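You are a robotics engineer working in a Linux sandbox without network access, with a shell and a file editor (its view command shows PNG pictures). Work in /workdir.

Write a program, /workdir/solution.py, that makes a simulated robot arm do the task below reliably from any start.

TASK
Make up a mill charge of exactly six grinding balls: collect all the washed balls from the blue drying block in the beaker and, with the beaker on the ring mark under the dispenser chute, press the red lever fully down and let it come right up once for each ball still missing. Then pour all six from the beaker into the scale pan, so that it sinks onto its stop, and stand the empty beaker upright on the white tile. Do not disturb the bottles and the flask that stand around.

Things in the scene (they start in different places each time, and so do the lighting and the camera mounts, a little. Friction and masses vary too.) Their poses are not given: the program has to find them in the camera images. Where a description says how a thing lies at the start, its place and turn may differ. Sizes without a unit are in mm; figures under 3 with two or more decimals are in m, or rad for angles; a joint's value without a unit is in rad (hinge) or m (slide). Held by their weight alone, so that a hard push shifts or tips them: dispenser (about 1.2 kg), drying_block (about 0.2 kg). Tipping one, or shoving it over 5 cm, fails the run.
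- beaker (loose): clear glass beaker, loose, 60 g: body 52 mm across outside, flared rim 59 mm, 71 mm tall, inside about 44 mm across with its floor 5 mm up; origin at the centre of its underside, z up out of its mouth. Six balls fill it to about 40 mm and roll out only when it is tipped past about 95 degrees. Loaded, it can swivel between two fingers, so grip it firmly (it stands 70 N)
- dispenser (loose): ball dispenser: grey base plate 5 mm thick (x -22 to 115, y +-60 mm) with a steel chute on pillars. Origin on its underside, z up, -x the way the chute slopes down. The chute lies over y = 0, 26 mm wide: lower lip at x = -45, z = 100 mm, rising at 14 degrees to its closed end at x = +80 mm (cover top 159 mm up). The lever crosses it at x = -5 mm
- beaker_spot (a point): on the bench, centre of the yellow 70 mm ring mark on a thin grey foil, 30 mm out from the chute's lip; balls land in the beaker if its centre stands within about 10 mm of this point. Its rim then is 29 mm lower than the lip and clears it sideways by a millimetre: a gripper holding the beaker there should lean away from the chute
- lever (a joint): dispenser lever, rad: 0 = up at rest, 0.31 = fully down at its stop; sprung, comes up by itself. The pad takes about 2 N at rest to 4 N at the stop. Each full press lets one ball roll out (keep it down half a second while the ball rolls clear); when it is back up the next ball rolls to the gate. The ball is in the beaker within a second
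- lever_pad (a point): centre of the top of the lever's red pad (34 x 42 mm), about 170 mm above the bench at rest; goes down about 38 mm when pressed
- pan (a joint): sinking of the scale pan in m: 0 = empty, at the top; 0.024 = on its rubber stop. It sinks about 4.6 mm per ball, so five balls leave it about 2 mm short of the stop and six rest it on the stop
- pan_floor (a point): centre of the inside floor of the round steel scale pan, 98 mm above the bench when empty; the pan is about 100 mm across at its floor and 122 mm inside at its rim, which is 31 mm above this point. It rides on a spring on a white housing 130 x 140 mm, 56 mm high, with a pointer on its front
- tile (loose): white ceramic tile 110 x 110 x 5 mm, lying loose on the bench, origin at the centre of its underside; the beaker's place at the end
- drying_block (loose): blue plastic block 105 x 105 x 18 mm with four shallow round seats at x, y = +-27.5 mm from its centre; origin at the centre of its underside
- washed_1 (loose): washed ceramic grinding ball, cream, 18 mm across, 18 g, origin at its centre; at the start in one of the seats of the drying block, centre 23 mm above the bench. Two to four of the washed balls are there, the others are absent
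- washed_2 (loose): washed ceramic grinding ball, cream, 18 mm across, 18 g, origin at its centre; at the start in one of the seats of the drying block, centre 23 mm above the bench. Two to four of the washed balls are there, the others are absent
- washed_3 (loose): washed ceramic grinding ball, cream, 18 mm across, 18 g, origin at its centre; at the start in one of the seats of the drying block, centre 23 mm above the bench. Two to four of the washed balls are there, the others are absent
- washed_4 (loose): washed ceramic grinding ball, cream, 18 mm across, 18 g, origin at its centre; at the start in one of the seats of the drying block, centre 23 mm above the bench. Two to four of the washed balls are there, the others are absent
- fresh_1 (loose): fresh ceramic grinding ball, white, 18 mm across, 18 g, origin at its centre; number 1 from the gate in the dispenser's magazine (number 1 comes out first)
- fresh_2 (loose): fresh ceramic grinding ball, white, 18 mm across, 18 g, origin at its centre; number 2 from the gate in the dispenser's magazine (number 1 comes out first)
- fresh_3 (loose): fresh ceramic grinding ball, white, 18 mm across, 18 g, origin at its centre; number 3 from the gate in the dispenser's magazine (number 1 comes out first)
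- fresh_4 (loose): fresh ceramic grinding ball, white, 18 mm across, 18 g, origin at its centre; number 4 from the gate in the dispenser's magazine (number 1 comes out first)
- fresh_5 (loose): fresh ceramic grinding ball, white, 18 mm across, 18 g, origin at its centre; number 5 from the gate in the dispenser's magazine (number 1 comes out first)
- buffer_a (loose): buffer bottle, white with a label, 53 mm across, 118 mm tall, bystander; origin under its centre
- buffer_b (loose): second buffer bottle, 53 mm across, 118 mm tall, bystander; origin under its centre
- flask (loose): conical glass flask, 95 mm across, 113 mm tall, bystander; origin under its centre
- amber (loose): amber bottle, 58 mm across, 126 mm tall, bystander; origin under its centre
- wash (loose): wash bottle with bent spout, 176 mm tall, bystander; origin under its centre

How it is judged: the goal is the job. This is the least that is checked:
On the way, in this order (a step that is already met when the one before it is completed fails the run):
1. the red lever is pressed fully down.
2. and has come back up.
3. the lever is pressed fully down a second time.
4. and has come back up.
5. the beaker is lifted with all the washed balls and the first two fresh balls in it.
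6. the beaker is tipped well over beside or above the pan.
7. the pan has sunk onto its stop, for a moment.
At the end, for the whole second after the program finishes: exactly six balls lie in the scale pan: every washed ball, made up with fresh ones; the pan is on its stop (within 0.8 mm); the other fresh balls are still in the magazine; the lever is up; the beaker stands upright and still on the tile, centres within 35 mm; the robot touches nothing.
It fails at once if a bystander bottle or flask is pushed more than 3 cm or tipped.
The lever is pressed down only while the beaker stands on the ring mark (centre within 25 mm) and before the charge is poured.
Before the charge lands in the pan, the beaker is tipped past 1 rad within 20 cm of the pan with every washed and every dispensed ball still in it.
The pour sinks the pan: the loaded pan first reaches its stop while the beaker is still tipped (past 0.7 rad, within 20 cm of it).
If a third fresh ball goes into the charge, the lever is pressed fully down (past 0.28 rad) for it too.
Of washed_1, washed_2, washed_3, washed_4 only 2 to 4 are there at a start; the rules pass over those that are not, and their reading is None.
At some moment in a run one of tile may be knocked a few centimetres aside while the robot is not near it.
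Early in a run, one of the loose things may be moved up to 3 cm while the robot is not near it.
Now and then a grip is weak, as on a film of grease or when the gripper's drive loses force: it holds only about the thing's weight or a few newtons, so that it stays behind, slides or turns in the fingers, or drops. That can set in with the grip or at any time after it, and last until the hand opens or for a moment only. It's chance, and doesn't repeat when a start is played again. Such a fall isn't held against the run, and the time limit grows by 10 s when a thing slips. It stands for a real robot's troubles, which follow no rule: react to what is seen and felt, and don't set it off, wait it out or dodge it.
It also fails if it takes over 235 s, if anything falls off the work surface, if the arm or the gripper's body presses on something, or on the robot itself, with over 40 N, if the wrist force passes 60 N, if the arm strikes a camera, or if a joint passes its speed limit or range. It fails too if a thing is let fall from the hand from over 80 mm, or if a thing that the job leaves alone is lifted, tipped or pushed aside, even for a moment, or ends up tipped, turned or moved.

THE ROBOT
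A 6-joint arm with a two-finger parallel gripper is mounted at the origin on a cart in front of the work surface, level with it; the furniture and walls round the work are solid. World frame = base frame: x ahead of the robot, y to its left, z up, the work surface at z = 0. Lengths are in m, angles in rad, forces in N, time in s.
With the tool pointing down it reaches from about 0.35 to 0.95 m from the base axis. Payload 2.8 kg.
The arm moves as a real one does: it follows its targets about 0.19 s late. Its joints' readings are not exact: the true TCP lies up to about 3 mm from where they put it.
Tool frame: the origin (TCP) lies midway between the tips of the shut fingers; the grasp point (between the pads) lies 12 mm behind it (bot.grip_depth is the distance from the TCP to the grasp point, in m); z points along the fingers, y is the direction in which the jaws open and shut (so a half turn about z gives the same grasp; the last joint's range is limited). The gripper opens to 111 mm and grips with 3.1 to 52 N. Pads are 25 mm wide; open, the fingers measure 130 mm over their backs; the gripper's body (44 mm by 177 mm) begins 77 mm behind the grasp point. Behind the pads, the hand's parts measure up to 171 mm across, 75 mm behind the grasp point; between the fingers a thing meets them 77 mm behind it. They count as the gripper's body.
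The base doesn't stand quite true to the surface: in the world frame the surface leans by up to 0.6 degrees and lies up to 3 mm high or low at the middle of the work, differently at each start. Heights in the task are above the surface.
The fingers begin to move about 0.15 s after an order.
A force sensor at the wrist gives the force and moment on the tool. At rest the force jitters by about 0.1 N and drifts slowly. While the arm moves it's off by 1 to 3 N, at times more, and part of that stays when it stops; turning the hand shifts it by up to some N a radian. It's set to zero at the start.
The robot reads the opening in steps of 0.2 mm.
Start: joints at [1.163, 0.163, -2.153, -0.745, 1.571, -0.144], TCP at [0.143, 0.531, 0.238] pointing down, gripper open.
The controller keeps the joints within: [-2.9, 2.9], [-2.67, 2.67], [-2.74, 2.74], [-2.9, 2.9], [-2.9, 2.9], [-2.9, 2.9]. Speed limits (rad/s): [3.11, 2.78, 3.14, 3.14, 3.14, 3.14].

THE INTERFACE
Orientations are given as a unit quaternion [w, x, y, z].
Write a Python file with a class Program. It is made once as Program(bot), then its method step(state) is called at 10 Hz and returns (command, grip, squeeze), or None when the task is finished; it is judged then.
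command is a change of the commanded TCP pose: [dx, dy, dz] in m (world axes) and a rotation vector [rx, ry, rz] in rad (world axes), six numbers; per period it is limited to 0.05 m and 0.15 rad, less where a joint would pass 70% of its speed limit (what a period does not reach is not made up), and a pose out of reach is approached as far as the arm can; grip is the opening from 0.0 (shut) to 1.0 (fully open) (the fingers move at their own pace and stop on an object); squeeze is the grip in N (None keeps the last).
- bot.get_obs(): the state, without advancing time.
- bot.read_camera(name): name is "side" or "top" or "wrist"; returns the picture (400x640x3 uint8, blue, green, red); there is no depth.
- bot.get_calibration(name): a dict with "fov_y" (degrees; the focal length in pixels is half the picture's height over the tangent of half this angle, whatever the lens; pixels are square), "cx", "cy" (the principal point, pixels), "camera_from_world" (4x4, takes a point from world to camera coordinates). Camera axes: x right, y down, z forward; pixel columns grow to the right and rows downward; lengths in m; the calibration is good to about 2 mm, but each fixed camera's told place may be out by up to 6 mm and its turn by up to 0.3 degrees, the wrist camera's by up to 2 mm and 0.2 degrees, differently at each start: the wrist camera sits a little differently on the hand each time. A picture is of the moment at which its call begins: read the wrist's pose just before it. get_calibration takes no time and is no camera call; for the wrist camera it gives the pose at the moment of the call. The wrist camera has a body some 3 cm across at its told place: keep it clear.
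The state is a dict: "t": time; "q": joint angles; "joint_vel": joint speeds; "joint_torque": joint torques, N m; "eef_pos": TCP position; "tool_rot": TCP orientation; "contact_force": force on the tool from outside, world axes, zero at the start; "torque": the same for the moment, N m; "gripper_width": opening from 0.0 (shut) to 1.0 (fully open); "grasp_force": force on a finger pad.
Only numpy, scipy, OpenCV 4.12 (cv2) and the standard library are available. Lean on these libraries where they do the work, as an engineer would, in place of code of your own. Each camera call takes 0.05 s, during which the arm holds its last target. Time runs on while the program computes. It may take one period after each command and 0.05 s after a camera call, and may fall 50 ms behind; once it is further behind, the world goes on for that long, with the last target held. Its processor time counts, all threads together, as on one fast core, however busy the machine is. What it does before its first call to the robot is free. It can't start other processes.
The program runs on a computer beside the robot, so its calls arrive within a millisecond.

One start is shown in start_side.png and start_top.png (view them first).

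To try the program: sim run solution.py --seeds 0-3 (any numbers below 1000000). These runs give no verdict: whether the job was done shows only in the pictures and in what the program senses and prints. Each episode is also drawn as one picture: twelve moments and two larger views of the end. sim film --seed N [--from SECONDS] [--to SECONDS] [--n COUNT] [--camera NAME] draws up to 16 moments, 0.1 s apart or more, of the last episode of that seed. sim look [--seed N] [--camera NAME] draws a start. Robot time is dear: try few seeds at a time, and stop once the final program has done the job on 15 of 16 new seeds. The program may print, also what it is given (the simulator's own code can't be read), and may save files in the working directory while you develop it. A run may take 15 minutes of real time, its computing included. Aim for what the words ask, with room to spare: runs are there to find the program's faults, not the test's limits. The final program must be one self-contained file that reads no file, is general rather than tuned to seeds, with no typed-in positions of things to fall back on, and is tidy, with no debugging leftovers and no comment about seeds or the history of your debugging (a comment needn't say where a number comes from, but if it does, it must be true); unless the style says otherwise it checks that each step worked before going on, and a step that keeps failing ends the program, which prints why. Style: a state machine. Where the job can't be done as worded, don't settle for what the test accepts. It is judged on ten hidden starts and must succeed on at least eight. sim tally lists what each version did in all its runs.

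View /workdir/start_side.png

View /workdir/start_top.png

```bash
cd /workdir; ls -la; sim --help; sim run --help; sim look --help; sim film --help; nproc; python3 -V
```

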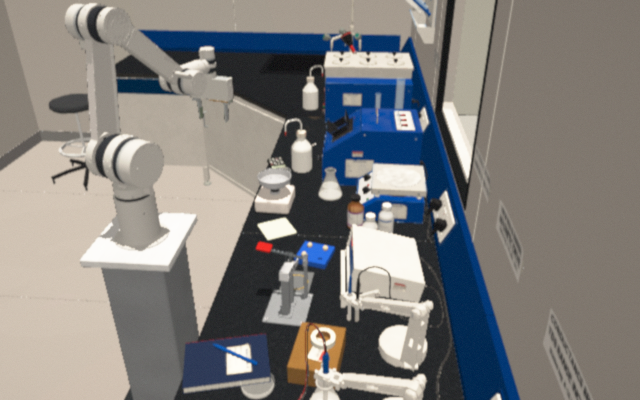

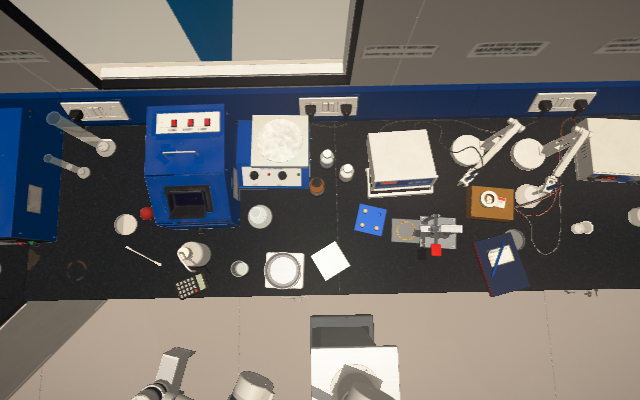

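```text
total 692
drwxr-xr-x  3 agent agent   4096 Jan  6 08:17 .
drwxr-xr-x 23 root  root    4096 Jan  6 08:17 ..
drwxr-xr-x  2 agent agent   4096 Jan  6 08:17 pics
-rw-r--r--  1 agent agent 375612 Jan  1  1970 start_side.png
-rw-r--r--  1 agent agent 318004 Jan  1  1970 start_top.png
usage: sim [-h] {run,look,film,tally} ...

positional arguments:
  {run,look,film,tally}

options:
  -h, --help            show this help message and exit
usage: sim run [-h] [--seeds SEEDS] [--film] program

positional arguments:
  program

options:
  -h, --help     show this help message and exit
  --seeds SEEDS
  --film
usage: sim look [-h] [--seed SEED] [--camera CAMERA]

options:
  -h, --help       show this help message and exit
  --seed SEED
  --camera CAMERA
usage: sim film [-h] [--seed SEED] [--from START] [--to STOP] [--n N]
                [--camera CAMERA]

options:
  -h, --help       show this help message and exit
  --seed SEED
  --from START
  --to STOP
  --n N
  --camera CAMERA
4
Python 3.13.15
```

```bash
cd /workdir; for s in 0 1 2 3 4 5; do sim look --seed $s; done; sim look --seed 0 --camera wrist; ls pics; sim tally
cat > probe.py <<'E'
import numpy as np, cv2, pickle
class Program:
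    def __init__(s,bot):
        s.bot=bot
    def step(s,st):
        np.set_printoptions(precision=4,suppress=True)
        print(st, s.bot.grip_depth, [a for a in dir(s.bot) if a[0]!='_'])
        for n in ('side','top','wrist'):
            print(n,s.bot.get_calibration(n))
            print(np.linalg.inv(s.bot.get_calibration(n)['camera_from_world']))
        return None
E
sim run probe.py --seeds 0
```

```text
picture: /workdir/pics/look_1.png
picture: /workdir/pics/look_2.png
picture: /workdir/pics/look_3.png
picture: /workdir/pics/look_4.png
picture: /workdir/pics/look_5.png
picture: /workdir/pics/look_6.png
picture: /workdir/pics/look_7.png
look_1.png
look_2.png
look_3.png
look_4.png
look_5.png
look_6.png
look_7.png
no runs yet
seed 0: ran (1.3 s)
  peaks (forces smoothed over 0.04 s; joint_speed as a share of its limit): {'wrist_N': 0.02, 'joint_speed': 0.0}
  printed:
    {'t': 0.0, 'q': array([ 1.1626,  0.1631, -2.1538, -0.7445,  1.5708, -0.1445]), 'joint_vel': array([ 0.0017, -0.0009, -0.0042, -0.0019, -0.0027,  0.0001]), 'joint_torque': array([ -0.0181, -22.9716,  22.2905,  -4.3624,   0.0013,   0.0016]), 'eef_pos': array([0.1433, 0.5306, 0.2379]), 'tool_rot': array([ 0.0004,  0.7939,  0.608 , -0.0007]), 'contact_force': array([0., 0., 0.]), 'torque': array([-0.0001, -0.0012,  0.0007]), 'grasp_force': 0.0, 'gripper_width': 0.9998377793799567} 0.0115 ['PlanningError', 'get_calibration', 'get_obs', 'grip_depth', 'read_camera']
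    side {'fov_y': 41.428686687753384, 'cx': 322.45292050938974, 'cy': 190.03214442651887, 'camera_from_world': array([[ 0.9986,  0.0497, -0.0201, -0.6308],
           [ 0.0063, -0.4822, -0.876 ,  0.1581],
           [-0.0532,  0.8747, -0.4818,  1.8462],
           [ 0.    ,  0.    ,  0.    ,  1.    ]])}
    [[ 0.9986  0.0063 -0.0532  0.7271]
     [ 0.0497 -0.4822  0.8747 -1.5073]
     [-0.0201 -0.876  -0.4818  1.0153]
     [ 0.      0.      0.      1.    ]]
    top {'fov_y': 56.514771988430695, 'cx': 318.6975219019437, 'cy': 207.49954835602767, 'camera_from_world': array([[ 0.0026, -1.    , -0.0034,  0.1261],
           [-0.9882, -0.0021, -0.1533,  0.6617],
           [ 0.1533,  0.0038, -0.9882,  1.3374],
           [ 0.    ,  0.    ,  0.    ,  1.    ]])}
    [[ 0.0026 -0.9882  0.1533  0.4486]
     [-1.     -0.0021  0.0038  0.1224]
     [-0.0034 -0.1533 -0.9882  1.4235]
     [ 0.      0.      0.      1.    ]]
    wrist {'fov_y': 61.021693892832474, 'cx': 316.34052639324125, 'cy': 200.5947250475345, 'camera_from_world': array([[ 0.9652, -0.2616,  0.    , -0.0189],
           [-0.2524, -0.9315,  0.2618,  0.4952],
           [-0.0685, -0.2527, -0.9651,  0.5485],
           [ 0.    ,  0.    ,  0.    ,  1.    ]])}
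    [[ 0.9652 -0.2524 -0.0685  0.1808]
     [-0.2616 -0.9315 -0.2527  0.5949]
     [ 0.      0.2618 -0.9651  0.3997]
     [ 0.      0.      0.      1.    ]]
1 run
```

View /workdir/pics/look_1.png

View /workdir/pics/look_2.png

View /workdir/pics/look_7.png

```bash
cd /workdir; ls -la pics; file pics/*; python3 -c "import cv2,scipy,numpy;print(cv2.__version__,scipy.__version__,numpy.__version__)"; python3 -c "import matplotlib"
```

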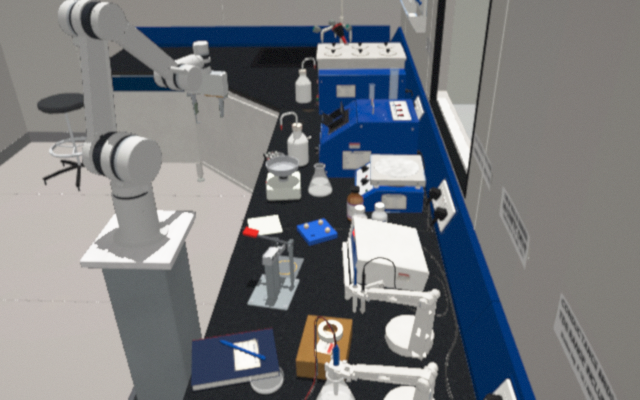

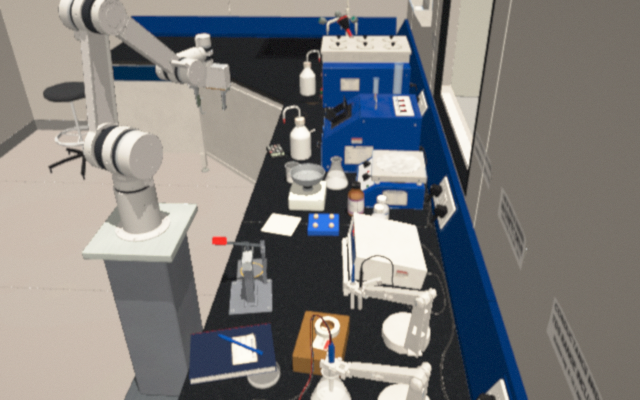

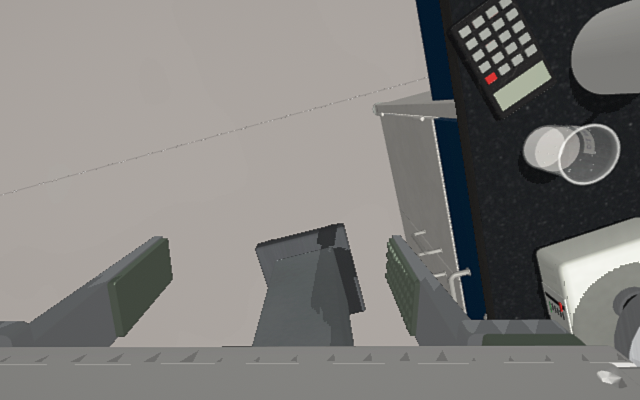

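```text
total 2500
drwxr-xr-x 2 agent agent   4096 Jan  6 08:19 .
drwxr-xr-x 3 agent agent   4096 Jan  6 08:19 ..
-rw-r--r-- 1 agent agent 377623 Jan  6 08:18 look_1.png
-rw-r--r-- 1 agent agent 379214 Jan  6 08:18 look_2.png
-rw-r--r-- 1 agent agent 377700 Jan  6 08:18 look_3.png
-rw-r--r-- 1 agent agent 377830 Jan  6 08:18 look_4.png
-rw-r--r-- 1 agent agent 374069 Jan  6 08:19 look_5.png
-rw-r--r-- 1 agent agent 382854 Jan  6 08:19 look_6.png
-rw-r--r-- 1 agent agent 262469 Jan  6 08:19 look_7.png
4.12.0 1.16.1 2.3.5
bash: file: command not found
Traceback (most recent call last):
  File "<string>", line 1, in <module>
    import matplotlib
ModuleNotFoundError: No module named 'matplotlib'
```

```bash
cd /workdir; for s in 0 1 2 3 4 5 6 7 8 9 10 11; do sim look --seed $s --camera top; done
cat > m.py <<'E'
import cv2,numpy as np,glob,os
fs=sorted(glob.glob('pics/look_*.png'),key=lambda f:int(f.split('_')[1][:-4]))[-12:]
ims=[cv2.resize(cv2.imread(f)[130:320,160:500],None,fx=2,fy=2,interpolation=cv2.INTER_CUBIC) for f in fs]
for k in range(2):
    a=ims[k*6:k*6+6]
    cv2.imwrite(f'm{k}.png',np.vstack([np.hstack(a[i:i+2]) for i in (0,2,4)]))
E
python3 m.py
```

View /workdir/m0.png

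View /workdir/m1.png

```text
picture: /workdir/pics/look_8.png
picture: /workdir/pics/look_9.png
picture: /workdir/pics/look_10.png
picture: /workdir/pics/look_11.png
picture: /workdir/pics/look_12.png
picture: /workdir/pics/look_13.png
picture: /workdir/pics/look_14.png
picture: /workdir/pics/look_15.png
picture: /workdir/pics/look_16.png
picture: /workdir/pics/look_17.png
picture: /workdir/pics/look_18.png
picture: /workdir/pics/look_19.png
```

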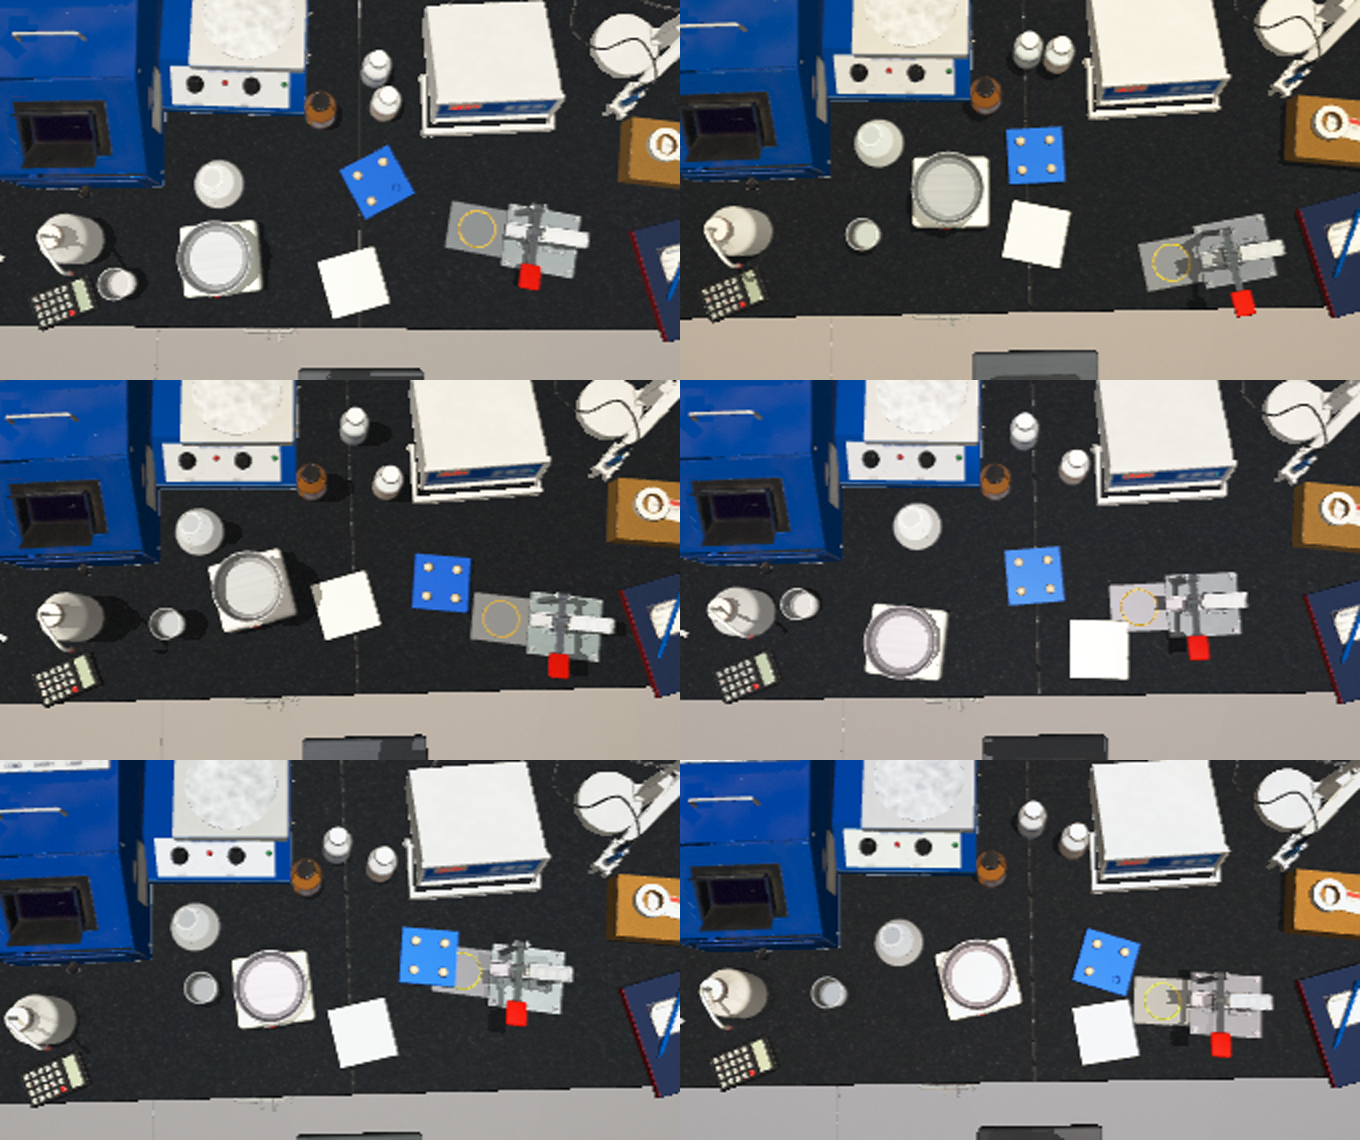

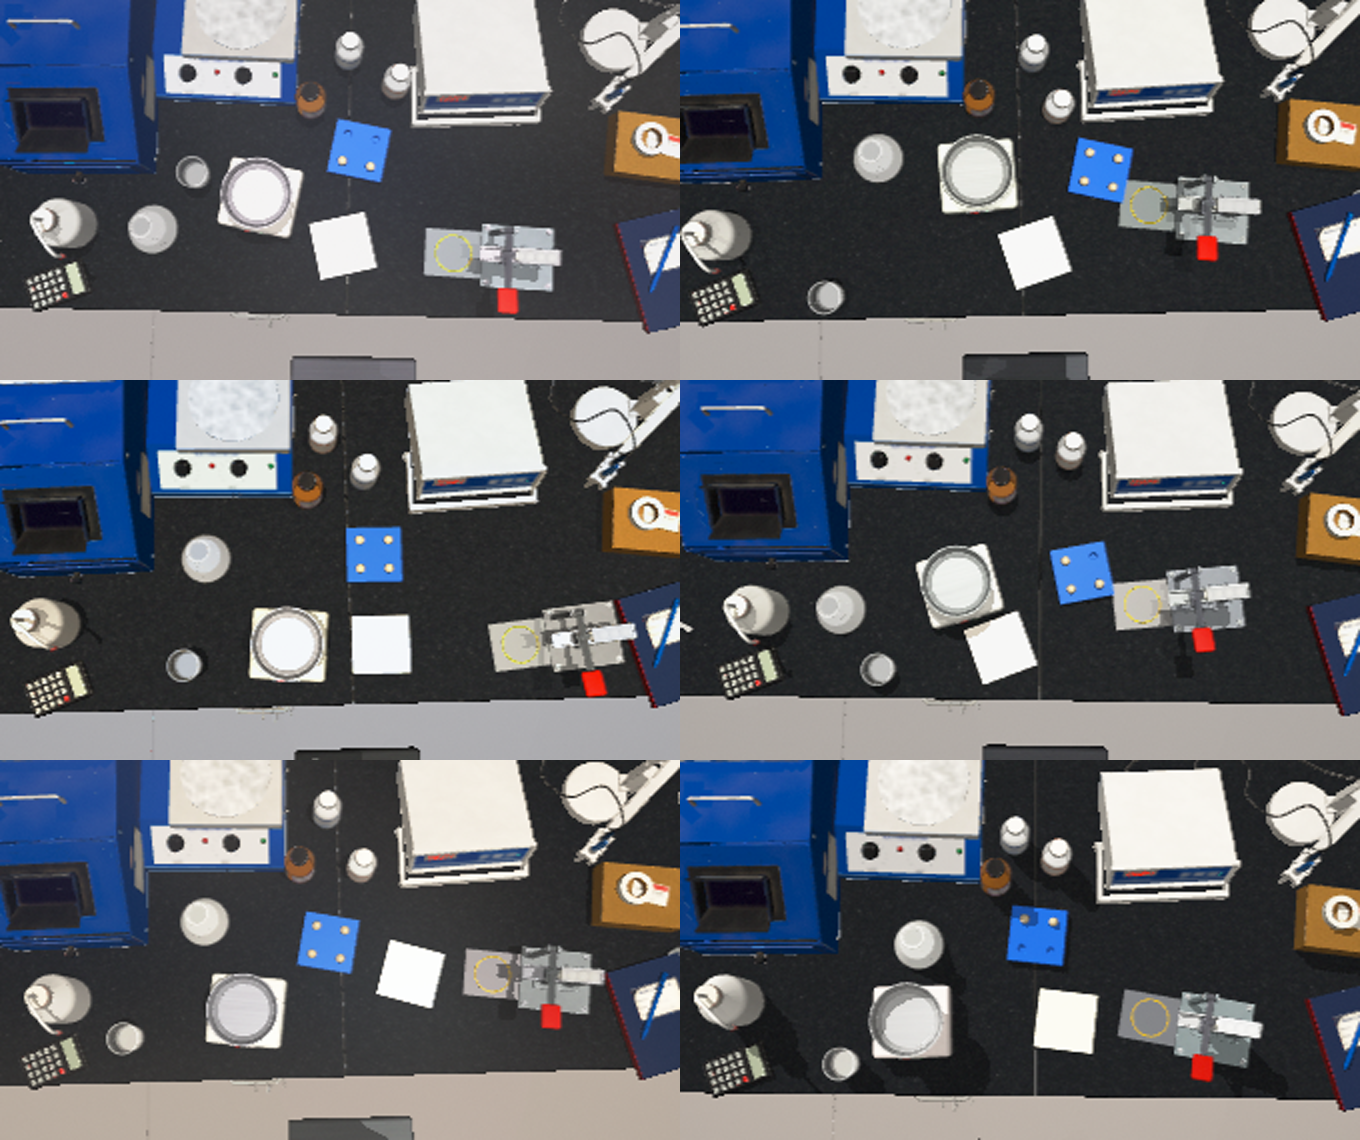

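```bash
cd /workdir; mkdir -p d; cat > probe.py <<'E'
import numpy as np, cv2, pickle, time
from scipy.spatial.transform import Rotation as Rot
def ori(yaw,lean=0):
    return (Rot.from_euler('z',yaw)*Rot.from_euler('y',-lean)*Rot.from_euler('x',np.pi))
class Program:
    def __init__(s,bot):
        s.bot=bot; s.g=s.run(); s.log=[]; s.shots=[]; s.grip=1.
    def step(s,st):
        s.st=st; s.log.append(dict(st,cp=getattr(s,'p',None)))
        try: return next(s.g)
        except StopIteration:
            pickle.dump((s.log,s.shots),open('/workdir/d/probe_%d.pkl'%(time.time()),'wb')); return None
    def shot(s,n):
        c=s.bot.get_calibration(n); s.shots.append((n,c,s.bot.read_camera(n),s.st))
    def move(s,p,R):
        p=np.array(p); d=p-s.p; r=(R*s.R.inv()).as_rotvec()
        n=int(max(np.linalg.norm(d)/.3,np.linalg.norm(r)/.8)*15)+3
        u=np.linspace(0,1,n+1); u=np.diff(u*u*(3-2*u))
        for k in u:
            s.p=s.p+d*k
            yield np.r_[d*k,r*k],s.grip,20
        s.R=R
        for k in range(6): yield np.zeros(6),s.grip,20
        print(s.st['t'],s.st['eef_pos']-p,s.st['q'],s.st['contact_force'],s.st['torque'])
    def run(s):
        np.set_printoptions(precision=4,suppress=True,linewidth=200)
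        s.p=s.st['eef_pos'].copy(); s.R=Rot.from_quat(s.st['tool_rot'],scalar_first=True)
        s.shot('top'); s.shot('side')
        for p,R in [((.45,.4,.25),ori(0)),((.47,.17,.25),ori(0)),((.5,-.02,.2),ori(0)),((.47,-.22,.25),ori(0)),((.52,-.15,.22),ori(np.pi/2)),((.52,-.12,.22),ori(-np.pi/2,.7)),((.52,.0,.25),ori(-np.pi/2,-.9))]:
            yield from s.move(p,R); s.shot('wrist'); s.shot('side'); s.shot('top')
        s.grip=0
        yield from s.move((.5,0,.25),ori(0)); s.shot('wrist'); s.shot('side')
E
sim run probe.py --seeds 4; ls d
cat > v.py <<'E'
import pickle,glob,cv2,numpy as np
log,shots=pickle.load(open(sorted(glob.glob('d/probe*'))[-1],'rb'))
for n in ('wrist','side'):
    w=[s[2] for s in shots if s[0]==n][-8:]
    cv2.imwrite(n+'.png',np.vstack([np.hstack(w[i:i+2]) for i in (0,2,4,6)]))
E
python3 v.py
```

View /workdir/wrist.png

View /workdir/side.png

```text
seed 4: ran (30.15 s)
  peaks (forces smoothed over 0.04 s; joint_speed as a share of its limit): {'wrist_N': 0.78, 'joint_speed': 0.27}
  printed:
    3.4 [0.     0.0005 0.0006] [ 0.5958  0.2511 -1.9916 -0.6731  1.5699  0.5956] [0.3395 0.343  0.0462] [0.0014 0.0033 0.0083]
    5.55 [0.0001 0.0005 0.0002] [ 0.1897  0.0267 -2.265  -0.7216  1.5692  0.189 ] [0.2973 0.5541 0.158 ] [ 0.0122 -0.004  -0.018 ]
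    7.5 [-0.0008  0.0009  0.0001] [-0.1974  0.1438 -2.3396 -0.9128  1.571  -0.1979] [0.2885 0.5684 0.0639] [ 0.021  -0.012  -0.0145]
    9.55 [0.0003 0.0007 0.0006] [-0.5899  0.0699 -2.218  -0.7184  1.5717 -0.5903] [0.4426 0.537  0.3986] [0.0114 0.0016 0.0094]
    13.5 [0.0002 0.0005 0.0006] [-0.4274  0.1808 -2.201  -0.8105  1.5725 -1.9981] [0.0417 0.1771 0.0356] [-0.0159  0.002  -0.007 ]
    20.35 [0.0001 0.0004 0.0005] [-0.0948  0.3293 -2.332  -1.1699  0.8731  1.4472] [ 0.254   0.5286 -0.1014] [ 0.442  -0.0005  0.007 ]
    24.4 [0.0002 0.0004 0.0008] [-0.4789  0.1674 -2.0199 -0.0918  2.338   0.8756] [0.4023 0.3021 0.297 ] [-0.5257 -0.0074 -0.0034]
    28.75 [0.0002 0.0004 0.0006] [-0.1582  0.0261 -2.265  -0.7218  1.5708 -0.1581] [ 0.4993  0.1127 -0.0145] [-0.008  -0.0212 -0.0072]
seed 4 drawn, picture: /workdir/pics/film_2_4.png
1 run
probe_1799223731.pkl
```

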